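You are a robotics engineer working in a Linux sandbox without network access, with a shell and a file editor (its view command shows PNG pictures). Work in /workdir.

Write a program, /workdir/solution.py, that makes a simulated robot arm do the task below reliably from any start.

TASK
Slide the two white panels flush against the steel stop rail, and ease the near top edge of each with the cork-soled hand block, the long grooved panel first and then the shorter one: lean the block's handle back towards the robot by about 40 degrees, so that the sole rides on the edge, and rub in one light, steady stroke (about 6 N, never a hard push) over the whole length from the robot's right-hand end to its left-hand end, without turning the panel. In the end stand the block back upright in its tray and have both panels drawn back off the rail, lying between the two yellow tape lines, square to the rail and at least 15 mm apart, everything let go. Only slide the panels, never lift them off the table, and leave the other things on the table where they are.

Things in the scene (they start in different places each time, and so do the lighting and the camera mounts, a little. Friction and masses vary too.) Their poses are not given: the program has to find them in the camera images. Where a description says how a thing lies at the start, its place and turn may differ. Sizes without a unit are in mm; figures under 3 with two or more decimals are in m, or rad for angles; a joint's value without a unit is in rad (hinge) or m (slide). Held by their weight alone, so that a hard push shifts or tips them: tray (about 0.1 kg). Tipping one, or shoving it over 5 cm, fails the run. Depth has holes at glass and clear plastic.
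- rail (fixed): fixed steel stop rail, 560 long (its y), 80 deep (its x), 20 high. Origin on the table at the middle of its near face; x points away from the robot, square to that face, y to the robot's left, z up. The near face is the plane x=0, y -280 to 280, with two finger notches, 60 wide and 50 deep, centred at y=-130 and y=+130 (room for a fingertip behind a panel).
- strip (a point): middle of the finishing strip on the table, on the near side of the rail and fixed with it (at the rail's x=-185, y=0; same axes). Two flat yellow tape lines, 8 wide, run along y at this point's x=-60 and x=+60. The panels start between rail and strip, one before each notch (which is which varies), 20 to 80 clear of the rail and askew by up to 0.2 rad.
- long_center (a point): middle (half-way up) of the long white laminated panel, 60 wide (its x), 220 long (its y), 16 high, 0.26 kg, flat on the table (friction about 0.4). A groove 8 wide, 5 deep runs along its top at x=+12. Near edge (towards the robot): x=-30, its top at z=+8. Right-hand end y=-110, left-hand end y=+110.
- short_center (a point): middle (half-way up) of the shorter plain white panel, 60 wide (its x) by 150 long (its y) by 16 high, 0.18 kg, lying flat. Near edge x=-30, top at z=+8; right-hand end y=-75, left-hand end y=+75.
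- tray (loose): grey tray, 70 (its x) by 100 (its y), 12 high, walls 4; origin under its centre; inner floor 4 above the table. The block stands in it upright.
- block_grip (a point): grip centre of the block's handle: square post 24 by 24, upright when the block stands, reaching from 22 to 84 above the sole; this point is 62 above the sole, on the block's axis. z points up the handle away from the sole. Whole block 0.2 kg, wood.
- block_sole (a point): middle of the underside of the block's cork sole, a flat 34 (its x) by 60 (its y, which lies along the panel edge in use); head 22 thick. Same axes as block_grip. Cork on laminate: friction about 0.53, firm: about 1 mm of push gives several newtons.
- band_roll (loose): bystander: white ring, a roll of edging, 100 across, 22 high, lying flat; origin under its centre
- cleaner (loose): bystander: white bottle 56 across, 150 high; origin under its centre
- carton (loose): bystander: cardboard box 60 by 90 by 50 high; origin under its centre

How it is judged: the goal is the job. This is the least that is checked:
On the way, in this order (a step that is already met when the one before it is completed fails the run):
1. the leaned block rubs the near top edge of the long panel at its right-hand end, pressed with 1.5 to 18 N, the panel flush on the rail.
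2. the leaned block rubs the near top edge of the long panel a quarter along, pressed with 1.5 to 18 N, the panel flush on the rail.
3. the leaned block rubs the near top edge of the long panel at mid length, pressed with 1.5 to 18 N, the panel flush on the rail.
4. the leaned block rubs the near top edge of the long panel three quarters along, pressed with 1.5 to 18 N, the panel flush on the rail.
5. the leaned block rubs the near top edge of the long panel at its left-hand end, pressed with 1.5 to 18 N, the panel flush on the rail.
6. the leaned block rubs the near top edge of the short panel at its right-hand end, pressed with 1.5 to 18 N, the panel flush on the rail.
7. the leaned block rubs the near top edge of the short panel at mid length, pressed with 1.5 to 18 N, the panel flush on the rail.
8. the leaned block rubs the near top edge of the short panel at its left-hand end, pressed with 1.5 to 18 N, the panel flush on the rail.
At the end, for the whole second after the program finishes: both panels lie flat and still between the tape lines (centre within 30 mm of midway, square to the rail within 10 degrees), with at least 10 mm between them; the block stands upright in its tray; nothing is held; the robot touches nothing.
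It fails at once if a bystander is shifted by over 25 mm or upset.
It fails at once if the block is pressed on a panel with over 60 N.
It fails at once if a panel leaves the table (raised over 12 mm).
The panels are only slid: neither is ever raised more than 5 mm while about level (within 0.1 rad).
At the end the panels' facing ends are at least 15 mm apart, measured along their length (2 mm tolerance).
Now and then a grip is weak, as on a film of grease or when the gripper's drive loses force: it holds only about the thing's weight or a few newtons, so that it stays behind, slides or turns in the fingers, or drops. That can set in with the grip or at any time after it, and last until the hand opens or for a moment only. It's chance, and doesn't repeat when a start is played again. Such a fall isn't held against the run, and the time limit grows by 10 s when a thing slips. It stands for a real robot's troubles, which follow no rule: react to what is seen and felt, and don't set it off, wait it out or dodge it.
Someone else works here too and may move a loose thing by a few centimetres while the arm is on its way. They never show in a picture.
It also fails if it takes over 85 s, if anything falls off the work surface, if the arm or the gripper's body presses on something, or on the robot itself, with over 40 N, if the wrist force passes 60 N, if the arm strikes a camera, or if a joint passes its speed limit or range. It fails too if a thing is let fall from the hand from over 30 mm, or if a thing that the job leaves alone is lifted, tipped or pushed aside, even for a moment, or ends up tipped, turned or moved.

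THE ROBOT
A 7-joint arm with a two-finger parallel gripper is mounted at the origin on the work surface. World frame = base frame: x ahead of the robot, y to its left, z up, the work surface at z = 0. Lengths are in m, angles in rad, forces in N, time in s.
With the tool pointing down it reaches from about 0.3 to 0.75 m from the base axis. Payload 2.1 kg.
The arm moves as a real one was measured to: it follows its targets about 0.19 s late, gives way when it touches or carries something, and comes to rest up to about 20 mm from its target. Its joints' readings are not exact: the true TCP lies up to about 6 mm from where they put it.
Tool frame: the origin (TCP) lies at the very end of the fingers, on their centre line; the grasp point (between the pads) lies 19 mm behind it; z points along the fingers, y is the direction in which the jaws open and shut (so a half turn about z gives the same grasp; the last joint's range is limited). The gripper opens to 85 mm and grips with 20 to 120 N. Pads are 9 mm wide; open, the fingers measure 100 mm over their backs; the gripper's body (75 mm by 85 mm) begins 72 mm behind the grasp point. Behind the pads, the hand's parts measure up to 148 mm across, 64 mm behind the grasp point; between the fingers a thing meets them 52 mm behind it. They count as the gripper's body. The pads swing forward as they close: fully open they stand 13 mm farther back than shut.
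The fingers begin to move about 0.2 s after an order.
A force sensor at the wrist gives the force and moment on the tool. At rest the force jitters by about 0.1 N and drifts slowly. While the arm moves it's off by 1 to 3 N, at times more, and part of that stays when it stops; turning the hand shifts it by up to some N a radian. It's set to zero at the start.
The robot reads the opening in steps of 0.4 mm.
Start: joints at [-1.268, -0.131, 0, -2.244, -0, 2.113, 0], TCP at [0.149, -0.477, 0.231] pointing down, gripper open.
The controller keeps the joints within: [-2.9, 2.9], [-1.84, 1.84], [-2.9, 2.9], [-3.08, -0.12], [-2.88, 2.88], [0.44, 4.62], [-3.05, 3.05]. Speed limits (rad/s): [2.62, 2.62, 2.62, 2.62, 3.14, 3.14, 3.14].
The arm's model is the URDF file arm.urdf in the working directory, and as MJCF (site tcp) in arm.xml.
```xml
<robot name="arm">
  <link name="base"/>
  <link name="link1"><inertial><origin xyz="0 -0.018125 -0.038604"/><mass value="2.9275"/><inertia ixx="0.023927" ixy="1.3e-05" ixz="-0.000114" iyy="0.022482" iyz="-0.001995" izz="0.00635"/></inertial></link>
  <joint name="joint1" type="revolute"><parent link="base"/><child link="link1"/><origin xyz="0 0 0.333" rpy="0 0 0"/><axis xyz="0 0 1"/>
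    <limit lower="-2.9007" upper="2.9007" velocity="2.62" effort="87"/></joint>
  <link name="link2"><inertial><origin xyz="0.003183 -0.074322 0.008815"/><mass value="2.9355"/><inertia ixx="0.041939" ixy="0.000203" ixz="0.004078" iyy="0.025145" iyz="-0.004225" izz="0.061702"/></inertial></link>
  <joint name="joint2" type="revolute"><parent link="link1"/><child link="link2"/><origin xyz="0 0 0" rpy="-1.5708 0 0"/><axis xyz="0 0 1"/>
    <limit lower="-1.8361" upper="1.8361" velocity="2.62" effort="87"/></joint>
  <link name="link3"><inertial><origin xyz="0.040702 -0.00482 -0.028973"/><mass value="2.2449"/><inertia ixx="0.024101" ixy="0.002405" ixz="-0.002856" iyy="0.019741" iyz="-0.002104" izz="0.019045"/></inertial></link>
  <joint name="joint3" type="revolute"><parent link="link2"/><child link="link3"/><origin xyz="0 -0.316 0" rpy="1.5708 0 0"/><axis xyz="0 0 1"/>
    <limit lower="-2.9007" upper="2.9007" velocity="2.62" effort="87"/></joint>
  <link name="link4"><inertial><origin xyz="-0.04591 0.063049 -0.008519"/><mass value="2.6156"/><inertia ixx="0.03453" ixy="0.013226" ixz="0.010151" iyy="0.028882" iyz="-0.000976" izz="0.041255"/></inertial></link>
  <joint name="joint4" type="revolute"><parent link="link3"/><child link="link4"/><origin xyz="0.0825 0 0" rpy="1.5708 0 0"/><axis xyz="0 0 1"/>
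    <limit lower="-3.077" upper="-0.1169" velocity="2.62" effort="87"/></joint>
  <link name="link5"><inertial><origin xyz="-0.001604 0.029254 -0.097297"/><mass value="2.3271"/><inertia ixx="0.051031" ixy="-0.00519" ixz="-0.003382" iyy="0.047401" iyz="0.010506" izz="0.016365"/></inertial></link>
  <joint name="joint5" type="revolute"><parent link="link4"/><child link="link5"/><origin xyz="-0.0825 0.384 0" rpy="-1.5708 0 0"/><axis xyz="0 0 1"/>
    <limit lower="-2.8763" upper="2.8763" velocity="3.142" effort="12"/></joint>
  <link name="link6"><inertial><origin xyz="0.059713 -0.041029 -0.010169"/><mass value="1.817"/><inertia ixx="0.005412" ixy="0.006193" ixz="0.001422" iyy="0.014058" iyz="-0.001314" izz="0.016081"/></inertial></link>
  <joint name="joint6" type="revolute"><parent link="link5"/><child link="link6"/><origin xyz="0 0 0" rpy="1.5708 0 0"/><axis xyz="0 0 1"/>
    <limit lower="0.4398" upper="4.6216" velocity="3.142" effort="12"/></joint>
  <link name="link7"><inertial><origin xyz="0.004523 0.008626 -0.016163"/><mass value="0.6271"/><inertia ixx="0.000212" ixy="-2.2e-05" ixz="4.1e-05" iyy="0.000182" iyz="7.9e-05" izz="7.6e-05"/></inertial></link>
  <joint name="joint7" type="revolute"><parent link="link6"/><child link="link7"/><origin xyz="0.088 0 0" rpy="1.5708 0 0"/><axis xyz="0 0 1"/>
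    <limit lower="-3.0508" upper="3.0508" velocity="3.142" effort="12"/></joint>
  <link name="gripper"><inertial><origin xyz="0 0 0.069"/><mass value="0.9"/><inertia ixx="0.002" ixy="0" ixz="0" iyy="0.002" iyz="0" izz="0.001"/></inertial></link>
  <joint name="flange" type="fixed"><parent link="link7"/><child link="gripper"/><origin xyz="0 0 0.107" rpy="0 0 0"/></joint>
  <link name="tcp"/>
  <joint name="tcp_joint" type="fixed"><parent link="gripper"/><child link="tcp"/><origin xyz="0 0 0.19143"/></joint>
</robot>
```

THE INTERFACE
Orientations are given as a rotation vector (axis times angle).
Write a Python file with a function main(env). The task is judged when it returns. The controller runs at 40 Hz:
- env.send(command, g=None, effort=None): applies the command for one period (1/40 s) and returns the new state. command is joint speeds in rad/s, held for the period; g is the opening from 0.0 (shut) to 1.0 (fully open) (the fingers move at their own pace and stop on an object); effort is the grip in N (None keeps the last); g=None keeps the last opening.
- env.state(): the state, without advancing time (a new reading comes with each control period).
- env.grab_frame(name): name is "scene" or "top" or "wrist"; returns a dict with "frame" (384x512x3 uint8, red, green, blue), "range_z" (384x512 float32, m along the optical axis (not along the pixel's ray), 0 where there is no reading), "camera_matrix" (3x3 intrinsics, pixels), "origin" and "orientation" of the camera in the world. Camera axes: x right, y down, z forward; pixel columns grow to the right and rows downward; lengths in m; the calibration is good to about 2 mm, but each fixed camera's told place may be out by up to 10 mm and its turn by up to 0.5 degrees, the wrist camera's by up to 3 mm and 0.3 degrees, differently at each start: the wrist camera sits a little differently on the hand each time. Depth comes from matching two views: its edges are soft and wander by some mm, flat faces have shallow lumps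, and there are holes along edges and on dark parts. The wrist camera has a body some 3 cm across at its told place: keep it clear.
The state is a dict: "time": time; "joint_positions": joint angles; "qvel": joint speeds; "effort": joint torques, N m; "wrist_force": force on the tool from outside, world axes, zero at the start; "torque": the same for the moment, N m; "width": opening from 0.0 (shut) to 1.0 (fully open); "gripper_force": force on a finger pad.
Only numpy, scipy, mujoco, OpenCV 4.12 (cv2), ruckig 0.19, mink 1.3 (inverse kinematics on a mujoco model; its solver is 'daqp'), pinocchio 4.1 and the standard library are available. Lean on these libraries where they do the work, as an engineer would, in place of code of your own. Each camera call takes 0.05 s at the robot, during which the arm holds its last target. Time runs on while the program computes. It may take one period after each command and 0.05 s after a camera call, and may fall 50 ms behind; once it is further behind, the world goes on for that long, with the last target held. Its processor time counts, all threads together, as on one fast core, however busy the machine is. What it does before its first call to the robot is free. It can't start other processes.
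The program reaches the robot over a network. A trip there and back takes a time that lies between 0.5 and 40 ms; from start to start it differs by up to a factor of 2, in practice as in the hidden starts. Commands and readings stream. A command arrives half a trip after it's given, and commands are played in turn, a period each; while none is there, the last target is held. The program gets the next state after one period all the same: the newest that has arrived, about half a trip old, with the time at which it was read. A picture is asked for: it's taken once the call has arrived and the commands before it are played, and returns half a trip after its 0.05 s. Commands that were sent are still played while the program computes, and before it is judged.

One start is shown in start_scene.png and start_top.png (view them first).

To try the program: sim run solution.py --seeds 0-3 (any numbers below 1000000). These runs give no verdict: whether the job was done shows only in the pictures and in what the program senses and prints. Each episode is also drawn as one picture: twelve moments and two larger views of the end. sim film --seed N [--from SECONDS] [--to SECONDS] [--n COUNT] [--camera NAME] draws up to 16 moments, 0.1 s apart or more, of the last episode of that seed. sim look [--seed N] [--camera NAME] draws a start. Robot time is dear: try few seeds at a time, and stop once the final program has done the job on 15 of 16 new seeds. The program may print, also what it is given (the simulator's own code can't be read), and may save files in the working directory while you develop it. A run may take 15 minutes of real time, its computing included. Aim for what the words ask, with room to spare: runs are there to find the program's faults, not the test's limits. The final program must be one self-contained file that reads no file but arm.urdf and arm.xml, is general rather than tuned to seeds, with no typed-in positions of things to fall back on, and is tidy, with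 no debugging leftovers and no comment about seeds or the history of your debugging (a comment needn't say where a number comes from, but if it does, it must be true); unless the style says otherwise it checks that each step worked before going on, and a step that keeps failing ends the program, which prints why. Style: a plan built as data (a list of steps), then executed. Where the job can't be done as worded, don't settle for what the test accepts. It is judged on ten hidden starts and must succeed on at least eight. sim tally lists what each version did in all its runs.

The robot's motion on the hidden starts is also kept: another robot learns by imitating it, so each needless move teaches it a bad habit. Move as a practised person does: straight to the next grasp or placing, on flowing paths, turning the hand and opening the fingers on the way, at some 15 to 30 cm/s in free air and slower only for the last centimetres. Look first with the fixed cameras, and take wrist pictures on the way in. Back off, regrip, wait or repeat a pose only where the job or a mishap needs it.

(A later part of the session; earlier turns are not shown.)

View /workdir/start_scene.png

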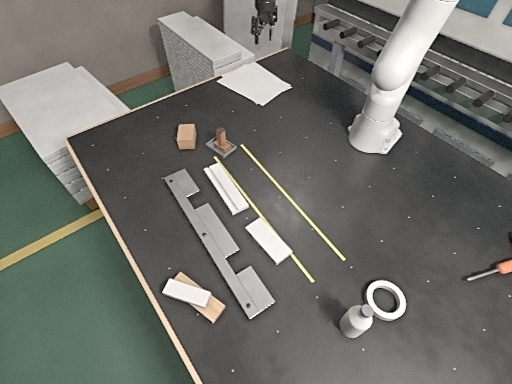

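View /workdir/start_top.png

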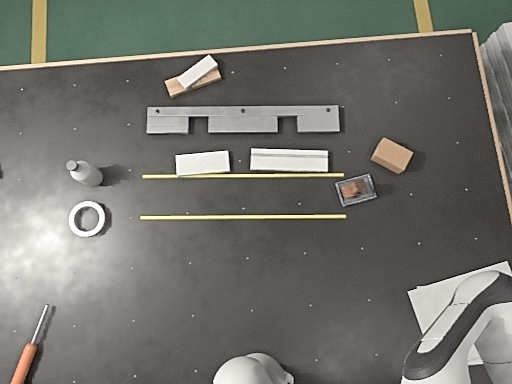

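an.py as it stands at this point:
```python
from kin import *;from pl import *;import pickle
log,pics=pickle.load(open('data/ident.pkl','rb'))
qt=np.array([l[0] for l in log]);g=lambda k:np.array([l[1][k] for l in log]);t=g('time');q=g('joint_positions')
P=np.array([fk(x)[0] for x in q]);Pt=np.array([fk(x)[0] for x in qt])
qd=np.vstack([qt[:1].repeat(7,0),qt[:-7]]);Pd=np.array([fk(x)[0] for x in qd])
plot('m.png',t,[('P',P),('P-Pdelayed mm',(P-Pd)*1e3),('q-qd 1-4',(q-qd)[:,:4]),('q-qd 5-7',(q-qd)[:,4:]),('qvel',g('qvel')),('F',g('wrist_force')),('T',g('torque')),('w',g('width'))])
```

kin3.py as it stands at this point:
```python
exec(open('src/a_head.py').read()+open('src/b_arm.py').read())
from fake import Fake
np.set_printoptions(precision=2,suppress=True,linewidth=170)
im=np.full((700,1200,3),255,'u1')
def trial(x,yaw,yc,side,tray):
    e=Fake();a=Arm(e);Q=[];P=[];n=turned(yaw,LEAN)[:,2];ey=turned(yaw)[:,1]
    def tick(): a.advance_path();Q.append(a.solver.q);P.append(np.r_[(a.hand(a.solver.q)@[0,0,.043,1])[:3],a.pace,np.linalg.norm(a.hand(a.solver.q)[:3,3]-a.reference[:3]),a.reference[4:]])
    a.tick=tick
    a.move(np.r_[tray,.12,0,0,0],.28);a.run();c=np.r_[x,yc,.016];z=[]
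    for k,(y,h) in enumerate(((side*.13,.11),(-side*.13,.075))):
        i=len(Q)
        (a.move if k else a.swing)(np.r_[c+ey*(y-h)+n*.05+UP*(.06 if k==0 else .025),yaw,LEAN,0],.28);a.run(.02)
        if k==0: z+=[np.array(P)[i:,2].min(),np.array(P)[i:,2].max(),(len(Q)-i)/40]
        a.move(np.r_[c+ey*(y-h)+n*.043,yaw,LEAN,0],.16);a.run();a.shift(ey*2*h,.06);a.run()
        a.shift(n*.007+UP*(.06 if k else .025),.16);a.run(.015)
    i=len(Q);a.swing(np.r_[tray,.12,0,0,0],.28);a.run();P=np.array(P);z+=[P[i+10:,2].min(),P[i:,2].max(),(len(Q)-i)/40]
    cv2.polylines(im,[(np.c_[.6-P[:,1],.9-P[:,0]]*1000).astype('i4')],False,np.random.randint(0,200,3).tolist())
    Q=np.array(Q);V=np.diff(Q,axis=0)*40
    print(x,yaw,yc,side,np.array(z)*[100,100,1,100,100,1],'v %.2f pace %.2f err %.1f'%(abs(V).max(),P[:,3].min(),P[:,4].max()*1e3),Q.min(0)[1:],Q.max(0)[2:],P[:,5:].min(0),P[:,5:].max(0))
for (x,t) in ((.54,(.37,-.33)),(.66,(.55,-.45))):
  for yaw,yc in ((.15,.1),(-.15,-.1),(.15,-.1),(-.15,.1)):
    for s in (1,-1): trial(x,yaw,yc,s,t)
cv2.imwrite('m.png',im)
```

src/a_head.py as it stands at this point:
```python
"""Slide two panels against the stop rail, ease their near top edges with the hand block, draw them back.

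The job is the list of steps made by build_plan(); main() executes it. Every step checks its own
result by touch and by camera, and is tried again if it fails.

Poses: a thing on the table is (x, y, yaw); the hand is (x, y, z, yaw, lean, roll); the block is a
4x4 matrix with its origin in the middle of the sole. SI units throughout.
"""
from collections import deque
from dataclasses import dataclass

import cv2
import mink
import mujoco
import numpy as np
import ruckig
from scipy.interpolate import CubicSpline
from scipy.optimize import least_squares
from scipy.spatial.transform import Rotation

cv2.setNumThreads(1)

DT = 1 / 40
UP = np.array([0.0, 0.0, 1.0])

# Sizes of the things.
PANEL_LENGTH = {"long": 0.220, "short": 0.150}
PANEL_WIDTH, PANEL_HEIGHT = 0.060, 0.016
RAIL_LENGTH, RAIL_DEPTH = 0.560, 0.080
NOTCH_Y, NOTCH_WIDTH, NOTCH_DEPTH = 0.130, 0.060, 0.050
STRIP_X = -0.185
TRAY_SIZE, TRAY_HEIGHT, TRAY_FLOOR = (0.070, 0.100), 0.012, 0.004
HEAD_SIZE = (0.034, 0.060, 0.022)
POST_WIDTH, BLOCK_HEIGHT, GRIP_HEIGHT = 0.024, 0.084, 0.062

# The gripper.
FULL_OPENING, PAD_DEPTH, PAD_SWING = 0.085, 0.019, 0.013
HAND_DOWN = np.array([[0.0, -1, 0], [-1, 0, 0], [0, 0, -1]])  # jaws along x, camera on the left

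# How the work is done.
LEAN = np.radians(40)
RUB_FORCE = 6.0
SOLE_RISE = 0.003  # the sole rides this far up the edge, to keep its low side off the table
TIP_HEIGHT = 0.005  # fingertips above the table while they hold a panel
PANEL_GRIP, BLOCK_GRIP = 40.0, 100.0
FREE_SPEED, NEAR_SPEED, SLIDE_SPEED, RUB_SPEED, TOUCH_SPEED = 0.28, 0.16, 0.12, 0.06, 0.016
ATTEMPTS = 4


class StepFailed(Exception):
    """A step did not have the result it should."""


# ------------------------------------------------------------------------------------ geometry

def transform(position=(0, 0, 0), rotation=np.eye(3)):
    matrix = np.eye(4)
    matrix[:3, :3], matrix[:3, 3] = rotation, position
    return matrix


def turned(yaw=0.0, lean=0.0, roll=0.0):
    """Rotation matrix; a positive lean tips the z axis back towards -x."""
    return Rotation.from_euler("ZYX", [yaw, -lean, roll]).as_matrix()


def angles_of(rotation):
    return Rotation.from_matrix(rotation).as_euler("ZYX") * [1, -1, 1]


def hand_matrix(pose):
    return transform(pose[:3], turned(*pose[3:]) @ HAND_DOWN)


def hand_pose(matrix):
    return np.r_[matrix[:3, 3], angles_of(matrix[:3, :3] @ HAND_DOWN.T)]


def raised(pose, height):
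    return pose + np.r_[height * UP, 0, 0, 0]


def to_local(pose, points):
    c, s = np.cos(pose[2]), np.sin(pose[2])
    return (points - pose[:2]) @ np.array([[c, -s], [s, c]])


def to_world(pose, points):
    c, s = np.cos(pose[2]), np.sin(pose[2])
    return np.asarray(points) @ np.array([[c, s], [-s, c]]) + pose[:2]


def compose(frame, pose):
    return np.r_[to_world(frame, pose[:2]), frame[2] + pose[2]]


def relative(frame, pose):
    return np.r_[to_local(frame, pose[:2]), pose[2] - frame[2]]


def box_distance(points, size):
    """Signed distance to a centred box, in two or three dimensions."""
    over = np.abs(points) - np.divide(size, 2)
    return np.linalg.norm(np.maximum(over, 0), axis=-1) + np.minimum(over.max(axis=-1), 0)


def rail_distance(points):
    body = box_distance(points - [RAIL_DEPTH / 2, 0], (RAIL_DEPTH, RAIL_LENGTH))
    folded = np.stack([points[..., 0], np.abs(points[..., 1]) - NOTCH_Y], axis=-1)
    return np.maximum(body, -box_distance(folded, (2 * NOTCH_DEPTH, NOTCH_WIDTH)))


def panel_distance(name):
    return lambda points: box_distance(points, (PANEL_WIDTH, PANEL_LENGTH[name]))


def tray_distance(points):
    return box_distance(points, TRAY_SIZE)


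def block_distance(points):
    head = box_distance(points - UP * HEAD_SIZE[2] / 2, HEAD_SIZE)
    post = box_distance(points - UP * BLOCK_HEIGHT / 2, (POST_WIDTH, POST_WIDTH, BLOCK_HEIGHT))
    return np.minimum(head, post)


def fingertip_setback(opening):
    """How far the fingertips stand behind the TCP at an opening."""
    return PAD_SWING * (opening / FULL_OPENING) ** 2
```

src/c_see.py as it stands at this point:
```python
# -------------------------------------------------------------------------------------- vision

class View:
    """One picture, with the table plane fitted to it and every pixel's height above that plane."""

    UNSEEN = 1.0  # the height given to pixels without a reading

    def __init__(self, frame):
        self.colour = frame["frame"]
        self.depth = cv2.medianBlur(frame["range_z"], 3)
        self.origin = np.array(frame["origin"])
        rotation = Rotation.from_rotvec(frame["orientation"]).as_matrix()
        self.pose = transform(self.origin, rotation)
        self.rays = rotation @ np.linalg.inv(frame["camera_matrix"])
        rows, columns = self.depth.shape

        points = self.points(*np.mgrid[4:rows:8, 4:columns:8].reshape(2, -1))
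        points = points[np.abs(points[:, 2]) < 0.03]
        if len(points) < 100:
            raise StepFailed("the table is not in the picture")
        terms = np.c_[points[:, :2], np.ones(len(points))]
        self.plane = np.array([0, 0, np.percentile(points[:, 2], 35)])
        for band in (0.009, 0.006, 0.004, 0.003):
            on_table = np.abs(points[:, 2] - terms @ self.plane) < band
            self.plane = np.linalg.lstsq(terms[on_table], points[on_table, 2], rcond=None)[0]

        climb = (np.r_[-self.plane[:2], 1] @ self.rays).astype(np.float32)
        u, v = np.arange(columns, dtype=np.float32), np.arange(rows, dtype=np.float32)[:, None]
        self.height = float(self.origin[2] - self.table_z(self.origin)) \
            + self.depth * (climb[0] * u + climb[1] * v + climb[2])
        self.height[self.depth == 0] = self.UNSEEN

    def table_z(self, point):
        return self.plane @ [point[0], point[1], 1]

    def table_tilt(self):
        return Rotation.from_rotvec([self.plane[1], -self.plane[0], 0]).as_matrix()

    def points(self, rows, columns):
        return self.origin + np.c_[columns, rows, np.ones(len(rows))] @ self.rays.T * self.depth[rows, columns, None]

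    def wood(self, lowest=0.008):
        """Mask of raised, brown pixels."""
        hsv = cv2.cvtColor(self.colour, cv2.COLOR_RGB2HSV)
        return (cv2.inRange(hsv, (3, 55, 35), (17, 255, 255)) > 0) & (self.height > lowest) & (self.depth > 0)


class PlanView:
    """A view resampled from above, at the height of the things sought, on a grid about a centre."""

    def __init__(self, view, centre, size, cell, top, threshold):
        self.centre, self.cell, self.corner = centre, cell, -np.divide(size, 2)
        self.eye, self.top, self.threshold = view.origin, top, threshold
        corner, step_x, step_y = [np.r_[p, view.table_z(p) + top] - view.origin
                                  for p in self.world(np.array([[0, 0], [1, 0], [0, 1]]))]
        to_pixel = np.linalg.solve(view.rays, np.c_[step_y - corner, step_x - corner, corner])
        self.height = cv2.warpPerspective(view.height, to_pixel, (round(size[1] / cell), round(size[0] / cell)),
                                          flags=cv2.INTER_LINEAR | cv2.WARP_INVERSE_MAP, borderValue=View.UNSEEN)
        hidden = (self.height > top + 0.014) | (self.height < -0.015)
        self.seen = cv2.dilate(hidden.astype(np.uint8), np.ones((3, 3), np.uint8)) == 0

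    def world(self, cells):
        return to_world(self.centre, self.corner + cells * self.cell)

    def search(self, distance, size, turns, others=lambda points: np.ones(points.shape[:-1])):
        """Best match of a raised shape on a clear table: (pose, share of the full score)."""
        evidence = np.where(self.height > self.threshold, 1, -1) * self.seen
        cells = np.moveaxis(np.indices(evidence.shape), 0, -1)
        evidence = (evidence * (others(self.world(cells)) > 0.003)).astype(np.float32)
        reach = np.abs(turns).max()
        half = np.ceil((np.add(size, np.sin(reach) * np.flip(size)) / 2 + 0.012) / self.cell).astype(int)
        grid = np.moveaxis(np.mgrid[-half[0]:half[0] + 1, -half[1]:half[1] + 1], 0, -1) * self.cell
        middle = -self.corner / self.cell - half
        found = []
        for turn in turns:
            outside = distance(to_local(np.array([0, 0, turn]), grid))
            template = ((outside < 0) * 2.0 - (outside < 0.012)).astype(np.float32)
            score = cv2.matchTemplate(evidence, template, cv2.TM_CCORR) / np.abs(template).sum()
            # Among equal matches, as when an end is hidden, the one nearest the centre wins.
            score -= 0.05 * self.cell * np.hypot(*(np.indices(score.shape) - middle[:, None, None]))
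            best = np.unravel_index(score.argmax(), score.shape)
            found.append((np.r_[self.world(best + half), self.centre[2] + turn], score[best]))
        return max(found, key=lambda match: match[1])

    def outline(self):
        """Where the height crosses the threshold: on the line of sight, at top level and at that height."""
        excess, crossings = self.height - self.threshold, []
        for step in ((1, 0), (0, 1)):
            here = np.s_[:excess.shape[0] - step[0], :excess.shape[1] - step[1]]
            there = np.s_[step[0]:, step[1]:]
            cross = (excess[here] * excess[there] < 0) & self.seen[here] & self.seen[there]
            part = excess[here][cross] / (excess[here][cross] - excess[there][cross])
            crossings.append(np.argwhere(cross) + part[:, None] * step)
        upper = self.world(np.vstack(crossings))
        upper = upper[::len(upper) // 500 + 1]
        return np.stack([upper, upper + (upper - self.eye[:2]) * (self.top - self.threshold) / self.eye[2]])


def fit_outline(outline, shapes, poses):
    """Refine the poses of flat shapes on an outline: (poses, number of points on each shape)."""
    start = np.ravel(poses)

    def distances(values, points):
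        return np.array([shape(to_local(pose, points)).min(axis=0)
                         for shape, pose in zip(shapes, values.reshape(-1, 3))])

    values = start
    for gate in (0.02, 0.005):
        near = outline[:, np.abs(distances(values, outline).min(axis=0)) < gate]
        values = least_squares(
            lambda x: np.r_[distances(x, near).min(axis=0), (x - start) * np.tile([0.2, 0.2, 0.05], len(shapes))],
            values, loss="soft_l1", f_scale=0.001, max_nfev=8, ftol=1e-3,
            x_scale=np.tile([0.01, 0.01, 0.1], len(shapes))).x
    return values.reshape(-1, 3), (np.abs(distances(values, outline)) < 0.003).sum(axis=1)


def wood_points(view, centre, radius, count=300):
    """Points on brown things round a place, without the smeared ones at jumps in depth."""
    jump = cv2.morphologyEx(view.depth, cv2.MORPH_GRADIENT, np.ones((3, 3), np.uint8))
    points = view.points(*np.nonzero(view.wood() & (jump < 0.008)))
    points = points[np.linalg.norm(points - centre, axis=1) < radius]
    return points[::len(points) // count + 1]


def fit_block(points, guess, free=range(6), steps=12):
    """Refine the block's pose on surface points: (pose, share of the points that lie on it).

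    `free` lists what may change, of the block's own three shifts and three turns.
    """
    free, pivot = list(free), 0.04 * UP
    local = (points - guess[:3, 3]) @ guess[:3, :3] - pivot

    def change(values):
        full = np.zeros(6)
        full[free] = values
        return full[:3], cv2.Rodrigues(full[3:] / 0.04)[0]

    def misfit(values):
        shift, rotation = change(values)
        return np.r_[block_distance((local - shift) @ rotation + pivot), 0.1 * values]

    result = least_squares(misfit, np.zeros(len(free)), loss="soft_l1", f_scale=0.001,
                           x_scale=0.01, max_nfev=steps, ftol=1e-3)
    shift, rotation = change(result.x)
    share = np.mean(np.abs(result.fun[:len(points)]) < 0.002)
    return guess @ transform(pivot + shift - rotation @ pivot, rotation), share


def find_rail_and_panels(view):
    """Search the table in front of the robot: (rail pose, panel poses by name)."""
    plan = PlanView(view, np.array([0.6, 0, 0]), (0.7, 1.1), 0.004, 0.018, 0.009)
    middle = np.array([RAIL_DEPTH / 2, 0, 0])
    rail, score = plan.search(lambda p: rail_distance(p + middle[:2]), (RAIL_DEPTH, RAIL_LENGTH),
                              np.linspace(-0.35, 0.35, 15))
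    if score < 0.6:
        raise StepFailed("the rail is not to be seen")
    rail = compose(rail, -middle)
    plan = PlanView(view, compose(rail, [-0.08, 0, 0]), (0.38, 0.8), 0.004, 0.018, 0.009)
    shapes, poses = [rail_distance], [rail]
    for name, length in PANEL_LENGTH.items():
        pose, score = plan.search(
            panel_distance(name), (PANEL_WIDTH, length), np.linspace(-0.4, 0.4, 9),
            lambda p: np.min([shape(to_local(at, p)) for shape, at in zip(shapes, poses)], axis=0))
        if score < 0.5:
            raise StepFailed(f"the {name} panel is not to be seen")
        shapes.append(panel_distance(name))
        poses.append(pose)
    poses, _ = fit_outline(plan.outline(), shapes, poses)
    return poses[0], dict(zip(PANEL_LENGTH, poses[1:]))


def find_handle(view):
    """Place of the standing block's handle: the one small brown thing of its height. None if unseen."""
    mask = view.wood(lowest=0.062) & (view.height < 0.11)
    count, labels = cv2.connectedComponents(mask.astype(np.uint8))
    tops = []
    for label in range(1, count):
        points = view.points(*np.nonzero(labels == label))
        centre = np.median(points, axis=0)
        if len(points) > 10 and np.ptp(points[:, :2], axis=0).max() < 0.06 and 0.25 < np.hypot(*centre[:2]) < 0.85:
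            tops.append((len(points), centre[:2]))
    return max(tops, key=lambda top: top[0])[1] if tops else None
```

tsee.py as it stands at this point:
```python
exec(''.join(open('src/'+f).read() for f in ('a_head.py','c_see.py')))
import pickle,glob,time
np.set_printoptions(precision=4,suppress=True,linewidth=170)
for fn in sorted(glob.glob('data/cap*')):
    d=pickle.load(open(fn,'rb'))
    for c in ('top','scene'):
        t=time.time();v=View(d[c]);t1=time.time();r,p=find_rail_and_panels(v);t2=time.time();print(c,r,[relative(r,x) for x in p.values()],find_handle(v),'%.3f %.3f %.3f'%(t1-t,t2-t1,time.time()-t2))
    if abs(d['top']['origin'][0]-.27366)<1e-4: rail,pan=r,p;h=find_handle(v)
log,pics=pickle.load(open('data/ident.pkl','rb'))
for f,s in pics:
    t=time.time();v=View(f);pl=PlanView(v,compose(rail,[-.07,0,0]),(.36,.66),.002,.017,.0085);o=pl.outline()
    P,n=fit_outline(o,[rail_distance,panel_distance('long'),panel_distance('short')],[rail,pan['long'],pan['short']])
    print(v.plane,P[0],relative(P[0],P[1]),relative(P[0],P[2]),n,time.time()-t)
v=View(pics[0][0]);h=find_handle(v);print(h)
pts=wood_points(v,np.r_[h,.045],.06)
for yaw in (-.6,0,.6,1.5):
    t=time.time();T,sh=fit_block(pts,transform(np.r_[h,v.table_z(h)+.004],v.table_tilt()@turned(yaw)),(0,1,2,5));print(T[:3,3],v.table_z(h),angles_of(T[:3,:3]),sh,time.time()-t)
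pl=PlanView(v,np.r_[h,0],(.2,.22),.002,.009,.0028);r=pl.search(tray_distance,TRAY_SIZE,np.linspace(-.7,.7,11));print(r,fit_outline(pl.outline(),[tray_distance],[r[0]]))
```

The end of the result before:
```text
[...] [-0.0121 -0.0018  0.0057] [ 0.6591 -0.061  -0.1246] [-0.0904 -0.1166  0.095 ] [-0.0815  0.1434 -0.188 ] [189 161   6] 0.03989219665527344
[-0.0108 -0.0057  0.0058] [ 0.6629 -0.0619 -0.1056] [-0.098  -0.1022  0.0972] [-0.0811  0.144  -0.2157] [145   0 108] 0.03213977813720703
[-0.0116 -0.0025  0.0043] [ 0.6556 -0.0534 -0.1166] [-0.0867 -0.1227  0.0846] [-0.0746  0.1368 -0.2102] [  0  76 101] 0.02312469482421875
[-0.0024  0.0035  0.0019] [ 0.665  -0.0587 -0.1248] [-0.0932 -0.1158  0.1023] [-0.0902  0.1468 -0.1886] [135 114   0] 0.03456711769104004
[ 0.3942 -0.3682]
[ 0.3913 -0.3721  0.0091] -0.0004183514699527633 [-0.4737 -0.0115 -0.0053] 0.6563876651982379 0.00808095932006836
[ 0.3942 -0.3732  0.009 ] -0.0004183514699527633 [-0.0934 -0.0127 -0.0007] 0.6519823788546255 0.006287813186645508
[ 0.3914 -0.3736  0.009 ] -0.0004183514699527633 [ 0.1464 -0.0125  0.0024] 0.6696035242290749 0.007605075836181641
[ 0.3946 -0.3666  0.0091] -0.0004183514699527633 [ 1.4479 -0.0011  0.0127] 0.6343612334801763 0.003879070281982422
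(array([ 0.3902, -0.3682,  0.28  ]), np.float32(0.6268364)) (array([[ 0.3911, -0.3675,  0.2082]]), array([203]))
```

```bash
cd /workdir; cat > t2.py <<'E'
exec(''.join(open('src/'+f).read() for f in ('a_head.py','c_see.py')))
import pickle
log,pics=pickle.load(open('data/ident.pkl','rb'))
v=View(pics[0][0]);h=find_handle(v);pts=wood_points(v,np.r_[h,.045],.06,5000)-np.r_[h,0]
im=np.full((600,1200,3),255,'u1')
for p in pts*5000:
    c=cv2.applyColorMap(np.uint8([[p[2]/2]]),cv2.COLORMAP_TURBO)[0,0].tolist()
    cv2.circle(im,(int(300+p[0]),int(300-p[1])),2,c,-1);cv2.circle(im,(int(900+p[1]),int(550-p[2])),2,c,-1)
for z in (4,26,88):cv2.line(im,(600,550-z*5),(1200,550-z*5),0)
a=cv2.resize(v.colour[120:230,195:305,::-1],(600,600),interpolation=0);b=cv2.resize(cv2.applyColorMap(np.clip(v.height[120:230,195:305]*2500,0,255).astype('u1'),cv2.COLORMAP_TURBO),(600,600),interpolation=0)
cv2.imwrite('m.png',np.vstack([im,np.hstack([a,b])]))
E
python t2.py
```

View /workdir/m.png

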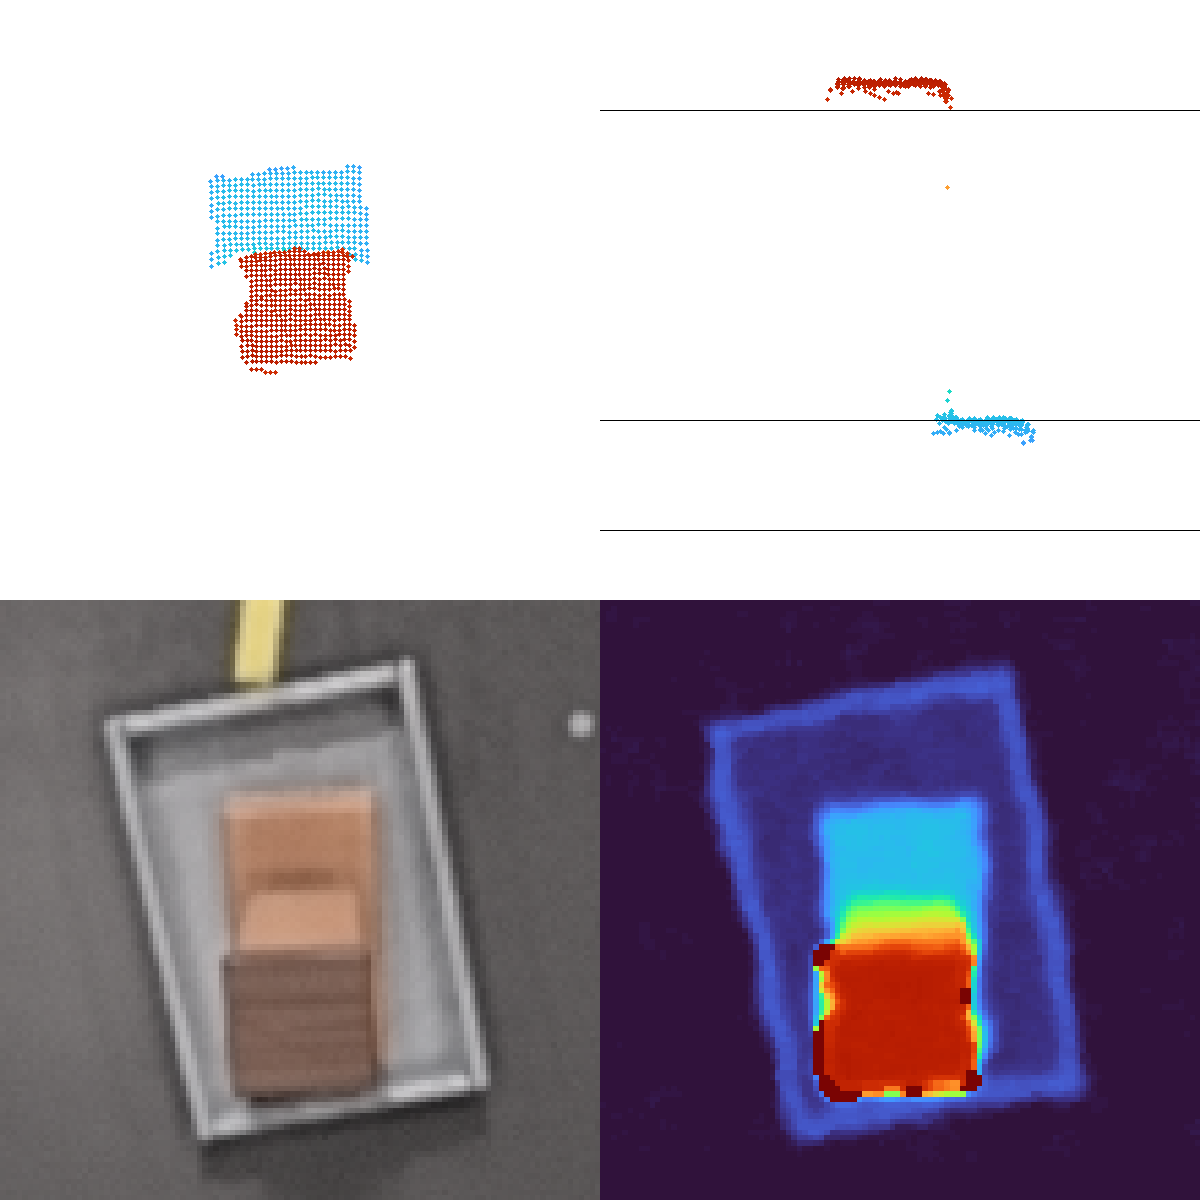

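```bash
cd /workdir; python - <<'E'
s=open('src/a_head.py').read()
s=s.replace("from dataclasses import dataclass\n","from dataclasses import dataclass\nfrom itertools import product\nfrom typing import Callable\n")
s=s.replace("PANEL_LENGTH = {\"long\": 0.220, \"short\": 0.150}\nPANEL_WIDTH, PANEL_HEIGHT = 0.060, 0.016\nRAIL_LENGTH, RAIL_DEPTH = 0.560, 0.080","PANEL_LENGTH = {\"long\": 0.220, \"short\": 0.150}\nPANEL_WIDTH, PANEL_HEIGHT = 0.060, 0.016\nRAIL_LENGTH, RAIL_DEPTH, RAIL_HEIGHT = 0.560, 0.080, 0.020")
s=s.replace("POST_WIDTH, BLOCK_HEIGHT, GRIP_HEIGHT = 0.024, 0.084, 0.062","POST_WIDTH, GRIP_HEIGHT = 0.024, 0.062\nBLOCK_HEIGHT = 0.090  # with the cap on the post")
a=s.index("def panel_distance");b=s.index("def fingertip_setback")
s=s[:a]+'''@dataclass(frozen=True)
class Shape:
    """A flat thing: signed distance to its outline, overall size, height."""

    distance: Callable
    size: tuple
    height: float

    @classmethod
    def rectangle(cls, size, height):
        return cls(lambda points: box_distance(points, size), size, height)


RAIL = Shape(rail_distance, (2 * RAIL_DEPTH, RAIL_LENGTH), RAIL_HEIGHT)
TRAY = Shape.rectangle(TRAY_SIZE, TRAY_HEIGHT)
PANELS = {name: Shape.rectangle((PANEL_WIDTH, length), PANEL_HEIGHT) for name, length in PANEL_LENGTH.items()}
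BLOCK_BOXES = np.array([HEAD_SIZE, (POST_WIDTH, POST_WIDTH, BLOCK_HEIGHT)])  # both stand on the sole
BLOCK_CORNERS = BLOCK_BOXES[:, None] * list(product((-0.5, 0.5), (-0.5, 0.5), (0, 1)))


def block_distance(points):
    return np.min([box_distance(points - UP * size[2] / 2, size) for size in BLOCK_BOXES], axis=0)


'''+s[b:]
open('src/a_head.py','w').write(s)
E
cat > src/c_see.py <<'E'
# -------------------------------------------------------------------------------------- vision

class View:
    """One picture, with the table plane fitted to it and every pixel's height above that plane."""

    UNSEEN = 1.0  # the height given to pixels without a reading

    def __init__(self, frame):
        self.colour = frame["frame"]
        self.depth = cv2.medianBlur(frame["range_z"], 3)
        self.origin = np.array(frame["origin"])
        rotation = Rotation.from_rotvec(frame["orientation"]).as_matrix()
        self.pose = transform(self.origin, rotation)
        self.focal = frame["camera_matrix"][0][0]
        self.rays = rotation @ np.linalg.inv(frame["camera_matrix"])
        self.to_pixel = np.linalg.inv(self.rays)
        rows, columns = self.depth.shape

        points = self.points(*np.mgrid[4:rows:8, 4:columns:8].reshape(2, -1))
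        points = points[np.abs(points[:, 2]) < 0.03]
        if len(points) < 100:
            raise StepFailed("the table is not in the picture")
        terms = np.c_[points[:, :2], np.ones(len(points))]
        self.plane = np.array([0, 0, np.percentile(points[:, 2], 35)])
        for band in (0.009, 0.006, 0.004, 0.003):
            on_table = np.abs(points[:, 2] - terms @ self.plane) < band
            self.plane = np.linalg.lstsq(terms[on_table], points[on_table, 2], rcond=None)[0]

        climb = (np.r_[-self.plane[:2], 1] @ self.rays).astype(np.float32)
        u, v = np.arange(columns, dtype=np.float32), np.arange(rows, dtype=np.float32)[:, None]
        self.height = float(self.origin[2] - self.table_z(self.origin[:2])) \
            + self.depth * (climb[0] * u + climb[1] * v + climb[2])
        self.height[self.depth == 0] = self.UNSEEN

    def table_z(self, places):
        return places @ self.plane[:2] + self.plane[2]

    def above(self, places, height):
        """The points at a height above places on the table."""
        return np.concatenate([places, self.table_z(places)[..., None] + height], axis=-1)

    def table_tilt(self):
        return Rotation.from_rotvec([self.plane[1], -self.plane[0], 0]).as_matrix()

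    def points(self, rows, columns):
        return self.origin + np.c_[columns, rows, np.ones(len(rows))] @ self.rays.T * self.depth[rows, columns, None]

    def pixels(self, points):
        scaled = (points - self.origin) @ self.to_pixel.T
        return (scaled[..., :2] / scaled[..., 2:]).astype(np.float32)

    def brown(self):
        return cv2.inRange(cv2.cvtColor(self.colour, cv2.COLOR_RGB2HSV), (3, 55, 35), (17, 255, 255)) > 0

    def top_edge(self, shape, pose, outline):
        """Sharp points on a shape's top edge, from the steps in brightness beside its depth outline."""
        near = to_local(pose, outline)
        near = near[np.abs(shape.distance(near)) < 0.004]
        if not len(near):
            return np.zeros((0, 2))
        outward = np.stack([shape.distance(near + step) - shape.distance(near - step)
                            for step in 1e-4 * np.eye(2)], axis=-1) / 2e-4
        across = np.arange(-0.006, 0.0061, 0.0004) - shape.distance(near)[:, None]
        lines = to_world(pose, near[:, None] + across[..., None] * outward[:, None])
        grey = cv2.cvtColor(self.colour, cv2.COLOR_RGB2GRAY).astype(np.float32)
        profile = cv2.remap(grey, self.pixels(self.above(lines, shape.height)), None, cv2.INTER_LINEAR)
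        drop = profile[:, :-4] - profile[:, 4:]
        strong = drop >= np.maximum(0.5 * drop.max(axis=1, keepdims=True), 15)
        innermost = strong & (np.cumsum(~strong & (np.cumsum(strong, axis=1) > 0), axis=1) == 0)
        found = innermost.any(axis=1)
        weight = (drop * innermost)[found, :, None]
        return (weight * lines[found, 2:-2]).sum(axis=1) / weight.sum(axis=1)


class PlanView:
    """A view resampled from above, at the height of the things sought, on a grid about a centre."""

    def __init__(self, view, centre, size, cell, top=0.017, threshold=0.0085):
        self.view, self.centre, self.cell, self.corner = view, centre, cell, -np.divide(size, 2)
        self.top, self.threshold = top, threshold
        corner, step_x, step_y = view.above(self.world(np.array([[0, 0], [1, 0], [0, 1]])), top) - view.origin
        warp = view.to_pixel @ np.c_[step_y - corner, step_x - corner, corner]
        self.height = cv2.warpPerspective(view.height, warp, (round(size[1] / cell), round(size[0] / cell)),
                                          flags=cv2.INTER_LINEAR | cv2.WARP_INVERSE_MAP, borderValue=View.UNSEEN)
        hidden = (self.height > top + 0.014) | (self.height < -0.015)
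        self.seen = cv2.dilate(hidden.astype(np.uint8), np.ones((3, 3), np.uint8)) == 0

    def world(self, cells):
        return to_world(self.centre, self.corner + cells * self.cell)

    def search(self, shape, turn_range, known=()):
        """Best match of a raised shape on a clear table, beside the known (shape, pose) pairs.

        Returns its pose and its share of the full score.
        """
        evidence = (np.where(self.height > self.threshold, 1, -1) * self.seen).astype(np.float32)
        places = self.world(np.moveaxis(np.indices(evidence.shape), 0, -1))
        for other, pose in known:
            evidence[other.distance(to_local(pose, places)) < 0.003] = 0
        extent = shape.size + np.sin(turn_range) * np.flip(shape.size)
        half = np.ceil((extent / 2 + 0.012) / self.cell).astype(int)
        grid = np.moveaxis(np.mgrid[-half[0]:half[0] + 1, -half[1]:half[1] + 1], 0, -1) * self.cell
        middle = -self.corner / self.cell - half
        found = []
        for turn in np.linspace(-turn_range, turn_range, 2 * round(turn_range * shape.size[1] / 0.02) + 1):
            outside = shape.distance(to_local(np.array([0, 0, turn]), grid))
            template = ((outside < 0) * 2.0 - (outside < 0.012)).astype(np.float32)
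            score = cv2.matchTemplate(evidence, template, cv2.TM_CCORR) / np.abs(template).sum()
            # Among equal matches, as when an end is hidden, the one nearest the centre wins.
            score -= 0.1 * self.cell * np.hypot(*(np.indices(score.shape) - middle[:, None, None]))
            best = np.unravel_index(score.argmax(), score.shape)
            found.append((np.r_[self.world(best + half), self.centre[2] + turn], score[best]))
        return max(found, key=lambda match: match[1])

    def outline(self):
        """Where the height crosses the threshold: on each line of sight, at top level and at that height."""
        excess, crossings = self.height - self.threshold, []
        for step in ((1, 0), (0, 1)):
            here = np.s_[:excess.shape[0] - step[0], :excess.shape[1] - step[1]]
            there = np.s_[step[0]:, step[1]:]
            cross = (excess[here] * excess[there] < 0) & self.seen[here] & self.seen[there]
            part = excess[here][cross] / (excess[here][cross] - excess[there][cross])
            crossings.append(np.argwhere(cross) + part[:, None] * step)
        upper, eye = self.world(np.vstack(crossings)), self.view.origin
        upper = upper[::len(upper) // 400 + 1]
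        return np.stack([upper, upper + (upper - eye[:2]) * (self.top - self.threshold) / eye[2]])

    def refine(self, shape, pose, known=()):
        """Fit a shape to the depth outline, then to the sharper colour edges: (pose, points on it)."""
        outline = self.outline()
        for other, other_pose in known:
            own, theirs = (np.abs(s.distance(to_local(p, outline))).min(axis=0)
                           for s, p in ((shape, pose), (other, other_pose)))
            outline = outline[:, own < theirs]
        for gate in (0.02, 0.005):
            pose, count = fit_shape(shape, pose, outline, gate)
        edge = self.view.top_edge(shape, pose, outline[0])
        if len(edge) > count / 2:
            pose, count = fit_shape(shape, pose, edge[None], 0.005)
        return pose, count


def fit_shape(shape, start, outline, gate):
    """Robust fit to the outline points within a gate: (pose, number of points that lie on it)."""
    def distances(pose, points):
        return shape.distance(to_local(pose, points)).min(axis=0)

    near = outline[:, np.abs(distances(start, outline)) < gate]
    pose = least_squares(lambda pose: np.r_[distances(pose, near), (pose - start) * [0.2, 0.2, 0.04]], start,
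                         loss="soft_l1", f_scale=0.0006, max_nfev=8, ftol=1e-3, x_scale=[0.01, 0.01, 0.1]).x
    return pose, np.sum(np.abs(distances(pose, near)) < 0.0025)


class BlockSighting:
    """The brown surface points and the silhouette seen round a place."""

    def __init__(self, view, centre, radius):
        self.view = view
        brown = view.brown()
        rows, columns = np.nonzero(brown & (view.height > 0.006) & (view.depth > 0))
        close = np.linalg.norm(view.points(rows, columns) - centre, axis=1) < radius
        core = np.zeros(brown.shape, np.uint8)
        core[rows[close], columns[close]] = 1
        jump = cv2.morphologyEx(view.depth, cv2.MORPH_GRADIENT, np.ones((3, 3), np.uint8))
        points = view.points(*np.nonzero(core & (jump < 0.008)))
        self.points = points[::len(points) // 200 + 1]
        self.visible = len(points) > 40

        region = (brown & (cv2.dilate(core, np.ones((9, 9), np.uint8)) > 0)).astype(np.uint8)
        region = cv2.morphologyEx(region, cv2.MORPH_CLOSE, np.ones((3, 3), np.uint8))
        # A border with something nearer, such as a finger, is not part of the silhouette.
        beside = (cv2.dilate(region, np.ones((5, 5), np.uint8)) == 0) & (view.depth > 0)
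        window = np.ones((11, 11), np.uint8)
        behind = cv2.erode(np.where(beside, view.depth, np.float32(9)), window) > cv2.dilate(view.depth * core, window) - 0.025
        contours = cv2.findContours(region, cv2.RETR_EXTERNAL, cv2.CHAIN_APPROX_NONE)[0]
        border = np.vstack([np.zeros((0, 2), int)] + [contour[:, 0] for contour in contours])
        border = border[behind[border[:, 1], border[:, 0]]]
        self.border = border[::len(border) // 100 + 1]

    def silhouette_misfit(self, pose):
        """Distance of the border from the block's outline in the picture, in metres at the block."""
        gaps = []
        for corners in self.view.pixels(BLOCK_CORNERS @ pose[:3, :3].T + pose[:3, 3]):
            hull = cv2.convexHull(corners)[:, 0].astype(float)
            normals = (np.roll(hull, -1, axis=0) - hull) @ [[0, -1], [1, 0]]
            normals /= np.linalg.norm(normals, axis=1, keepdims=True)
            gaps.append((self.border @ normals.T - (hull * normals).sum(axis=1)).max(axis=1))
        return (np.minimum(*gaps) + 0.5) * np.linalg.norm(pose[:3, 3] - self.view.origin) / self.view.focal

    def fit(self, guess, free=range(6), steps=10):
        """Refine a guess of the block's pose: (pose, share of the evidence that agrees with it).

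        `free` lists what may change, of the block's own three shifts and three turns.
        """
        free, pivot = list(free), 0.04 * UP

        def pose_for(values):
            change = np.zeros(6)
            change[free] = values - 0.02
            rotation = cv2.Rodrigues(change[3:] / 0.04)[0]
            return guess @ transform(pivot + change[:3] - rotation @ pivot, rotation)

        def misfit(values):
            pose = pose_for(values)
            surface = block_distance((self.points - pose[:3, 3]) @ pose[:3, :3])
            return np.r_[surface, self.silhouette_misfit(pose), 0.1 * (values - 0.02)]

        # The values are offset from zero, which sets the solver's first step and its probing step.
        result = least_squares(misfit, np.full(len(free), 0.02), loss="soft_l1", f_scale=0.001,
                               diff_step=0.005, max_nfev=steps, ftol=3e-3)
        return pose_for(result.x), np.mean(np.abs(result.fun) < 0.002)


def find_rail_and_panels(view):
    """Search the table in front of the robot: (rail pose, panel poses by name)."""
    plan = PlanView(view, np.array([0.6, 0, 0]), (0.8, 1.1), 0.005)
    rail, score = plan.search(RAIL, 0.3)
    if score < 0.5:
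        raise StepFailed("the rail is not to be seen")
    plan = PlanView(view, compose(rail, [-0.08, 0, 0]), (0.4, 0.8), 0.004)
    known = [(RAIL, plan.refine(RAIL, rail)[0])]
    for name, shape in PANELS.items():
        pose, score = plan.search(shape, 0.4, known)
        if score < 0.5:
            raise StepFailed(f"the {name} panel is not to be seen")
        known.append((shape, plan.refine(shape, pose, known)[0]))
    return known[0][1], {name: pose for name, (_, pose) in zip(PANELS, known[1:])}


def find_handle(view):
    """Place of the standing block's handle: the one small brown thing of its height. None if unseen."""
    mask = view.brown() & (view.height > 0.064) & (view.height < 0.11)
    count, labels = cv2.connectedComponents(mask.astype(np.uint8))
    tops = []
    for label in range(1, count):
        points = view.points(*np.nonzero(labels == label))
        centre = np.median(points, axis=0)
        if len(points) > 10 and np.ptp(points[:, :2], axis=0).max() < 0.06 and 0.25 < np.hypot(*centre[:2]) < 0.85:
            tops.append((len(points), centre[:2]))
    return max(tops, key=lambda top: top[0])[1] if tops else None


E
cat > tsee.py <<'E'
exec(''.join(open('src/'+f).read() for f in ('a_head.py','c_see.py')))
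import pickle,glob,time
np.set_printoptions(precision=4,suppress=True,linewidth=170)
for fn in sorted(glob.glob('data/cap*')):
    d=pickle.load(open(fn,'rb'))
    for c in ('scene','top'):
        t=time.time();v=View(d[c]);t1=time.time();r,p=find_rail_and_panels(v);t2=time.time();print(c,r,[relative(r,x) for x in p.values()],find_handle(v),'%.3f %.3f %.3f'%(t1-t,t2-t1,time.time()-t2))
    if abs(d['top']['origin'][0]-.27366)<1e-4: rail,pan=r,p;h=find_handle(v)
log,pics=pickle.load(open('data/ident.pkl','rb'))
for f,s in pics:
    t=time.time();v=View(f);pl=PlanView(v,compose(rail,[-.07,0,0]),(.36,.66),.002)
    r,n=pl.refine(RAIL,rail,[(PANELS[k],pan[k]) for k in pan]);o=[]
    for k in pan:
        p,m=pl.refine(PANELS[k],compose(r,relative(rail,pan[k])),[(RAIL,r)]);o+=[relative(r,p),m]
    print(r,n,*o,time.time()-t)
v=View(pics[0][0]);h=find_handle(v);print(h)
t=time.time();S=BlockSighting(v,np.r_[h,.045],.06);print(time.time()-t,len(S.border))
for yaw in (-.6,0,.6,1.5):
    t=time.time();T,sh=S.fit(transform(v.above(h,.004),v.table_tilt()@turned(yaw)),(0,1,2,5));print(T[:3,3],v.table_z(h),angles_of(T[:3,:3]),sh,time.time()-t)
pl=PlanView(v,np.r_[h,0],(.2,.22),.002,.009,.0028);r=pl.search(TRAY,.7);print(r,pl.refine(TRAY,r[0]))
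E
OMP_NUM_THREADS=1 OPENBLAS_NUM_THREADS=1 python tsee.py
```

```text
scene [0.6633 0.0312 0.024 ] [array([-0.0816, -0.1431, -0.1293]), array([-0.1063,  0.1284,  0.0067])] None 0.006 0.091 0.002
top [0.6609 0.022  0.0198] [array([-0.0821, -0.1413, -0.125 ]), array([-0.1066,  0.1265,  0.0089])] [ 0.5086 -0.4473] 0.002 0.086 0.002
scene [0.7222 0.0318 0.1107] [array([-0.0863, -0.1427, -0.0309]), array([-0.0952,  0.128 , -0.0113])] [ 0.4592 -0.504 ] 0.002 0.088 0.001
top [0.7093 0.0434 0.1087] [array([-0.0881, -0.1434, -0.0357]), array([-0.0973,  0.1284,  0.0232])] [ 0.4423 -0.4956] 0.002 0.086 0.001
scene [ 0.6508  0.0732 -0.0983] [array([-0.1003, -0.127 , -0.1879]), array([-0.087 ,  0.1374, -0.1427])] [ 0.5455 -0.4076] 0.002 0.084 0.002
top [ 0.6628  0.0684 -0.0972] [array([-0.0993, -0.1246, -0.1851]), array([-0.0862,  0.137 , -0.1377])] [ 0.5513 -0.4071] 0.001 0.084 0.001
scene [ 0.655  -0.052  -0.1193] [array([-0.0883, -0.1155,  0.096 ]), array([-0.0784,  0.1426, -0.1999])] [ 0.3969 -0.3582] 0.002 0.073 0.001
top [ 0.6651 -0.0528 -0.1224] [array([-0.0884, -0.1168,  0.0831]), array([-0.0791,  0.1414, -0.1806])] [ 0.3987 -0.3593] 0.001 0.079 0.001
scene [ 0.6111 -0.0786 -0.0978] [array([-0.0772, -0.1298, -0.1411]), array([-0.0865,  0.1256,  0.0009])] [ 0.4633 -0.4345] 0.002 0.074 0.002
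top [ 0.6096 -0.079  -0.1079] [array([-0.077 , -0.1286, -0.1229]), array([-0.0872,  0.126 ,  0.0017])] [ 0.4511 -0.4337] 0.001 0.079 0.002
scene [ 0.6619 -0.0452 -0.0453] [array([-0.1057,  0.1287, -0.1606]), array([-0.1064, -0.1106, -0.0758])] [ 0.3976 -0.3179] 0.002 0.086 0.002
top [ 0.655  -0.0452 -0.0575] [array([-0.107 ,  0.1263, -0.1865]), array([-0.1073, -0.1149, -0.108 ])] [ 0.3804 -0.3144] 0.002 0.079 0.001
scene [ 0.632  -0.0275 -0.0239] [array([-0.0725,  0.1357, -0.0669]), array([-0.0841, -0.1423,  0.146 ])] [ 0.5746 -0.3931] 0.002 0.084 0.002
top [ 0.6207 -0.0309 -0.0247] [array([-0.0729,  0.1335, -0.0676]), array([-0.0847, -0.1416,  0.1253])] [ 0.5554 -0.3957] 0.002 0.081 0.002
scene [ 0.6341  0.1115 -0.0702] [array([-0.0806, -0.1326,  0.1302]), array([-0.0986,  0.1408, -0.0917])] [ 0.3614 -0.4365] 0.002 0.079 0.001
top [ 0.6397  0.106  -0.0601] [array([-0.0805, -0.1295,  0.1265]), array([-0.098 ,  0.1409, -0.0878])] [ 0.3679 -0.4416] 0.001 0.086 0.001
[ 0.6576 -0.0583 -0.1207] 45 [-0.0885 -0.1174  0.0856] 73 [-0.0791  0.1414 -0.1806] 0 0.017833709716796875
[ 0.6582 -0.0596 -0.1261] 144 [-0.0888 -0.1172  0.0952] 156 [-0.0801  0.1418 -0.1853] 4 0.028549671173095703
[ 0.6578 -0.0605 -0.1269] 106 [-0.0884 -0.1168  0.0831] 0 [-0.0792  0.1423 -0.185 ] 105 0.02393484115600586
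[ 0.6651 -0.0528 -0.1224] 0 [-0.0936 -0.1217  0.1024] 41 [-0.0847  0.1346 -0.2049] 101 0.01802659034729004
[ 0.6626 -0.0565 -0.1203] 124 [-0.0898 -0.1181  0.0941] 111 [-0.0791  0.1414 -0.1806] 0 0.021987199783325195
[ 0.3942 -0.3682]
0.005745887756347656 73
[ 0.3925 -0.3713  0.0035] -0.0004179535721140241 [ 0.0378 -0.0127  0.001 ] 0.9961538461538462 0.010987997055053711
[ 0.3925 -0.3713  0.0035] -0.0004179535721140241 [ 0.0379 -0.0127  0.001 ] 1.0 0.0062787532806396484
[ 0.3925 -0.3713  0.0035] -0.0004179535721140241 [ 0.0382 -0.0127  0.001 ] 0.9961538461538462 0.0072596073150634766
[ 0.397  -0.3681  0.0034] -0.0004179535721140241 [ 1.0028 -0.0064  0.011 ] 0.6730769230769231 0.011453628540039062
(array([ 0.3902, -0.3682,  0.2333]), np.float32(0.6482673)) (array([ 0.3916, -0.366 ,  0.2125]), np.int64(203))
```

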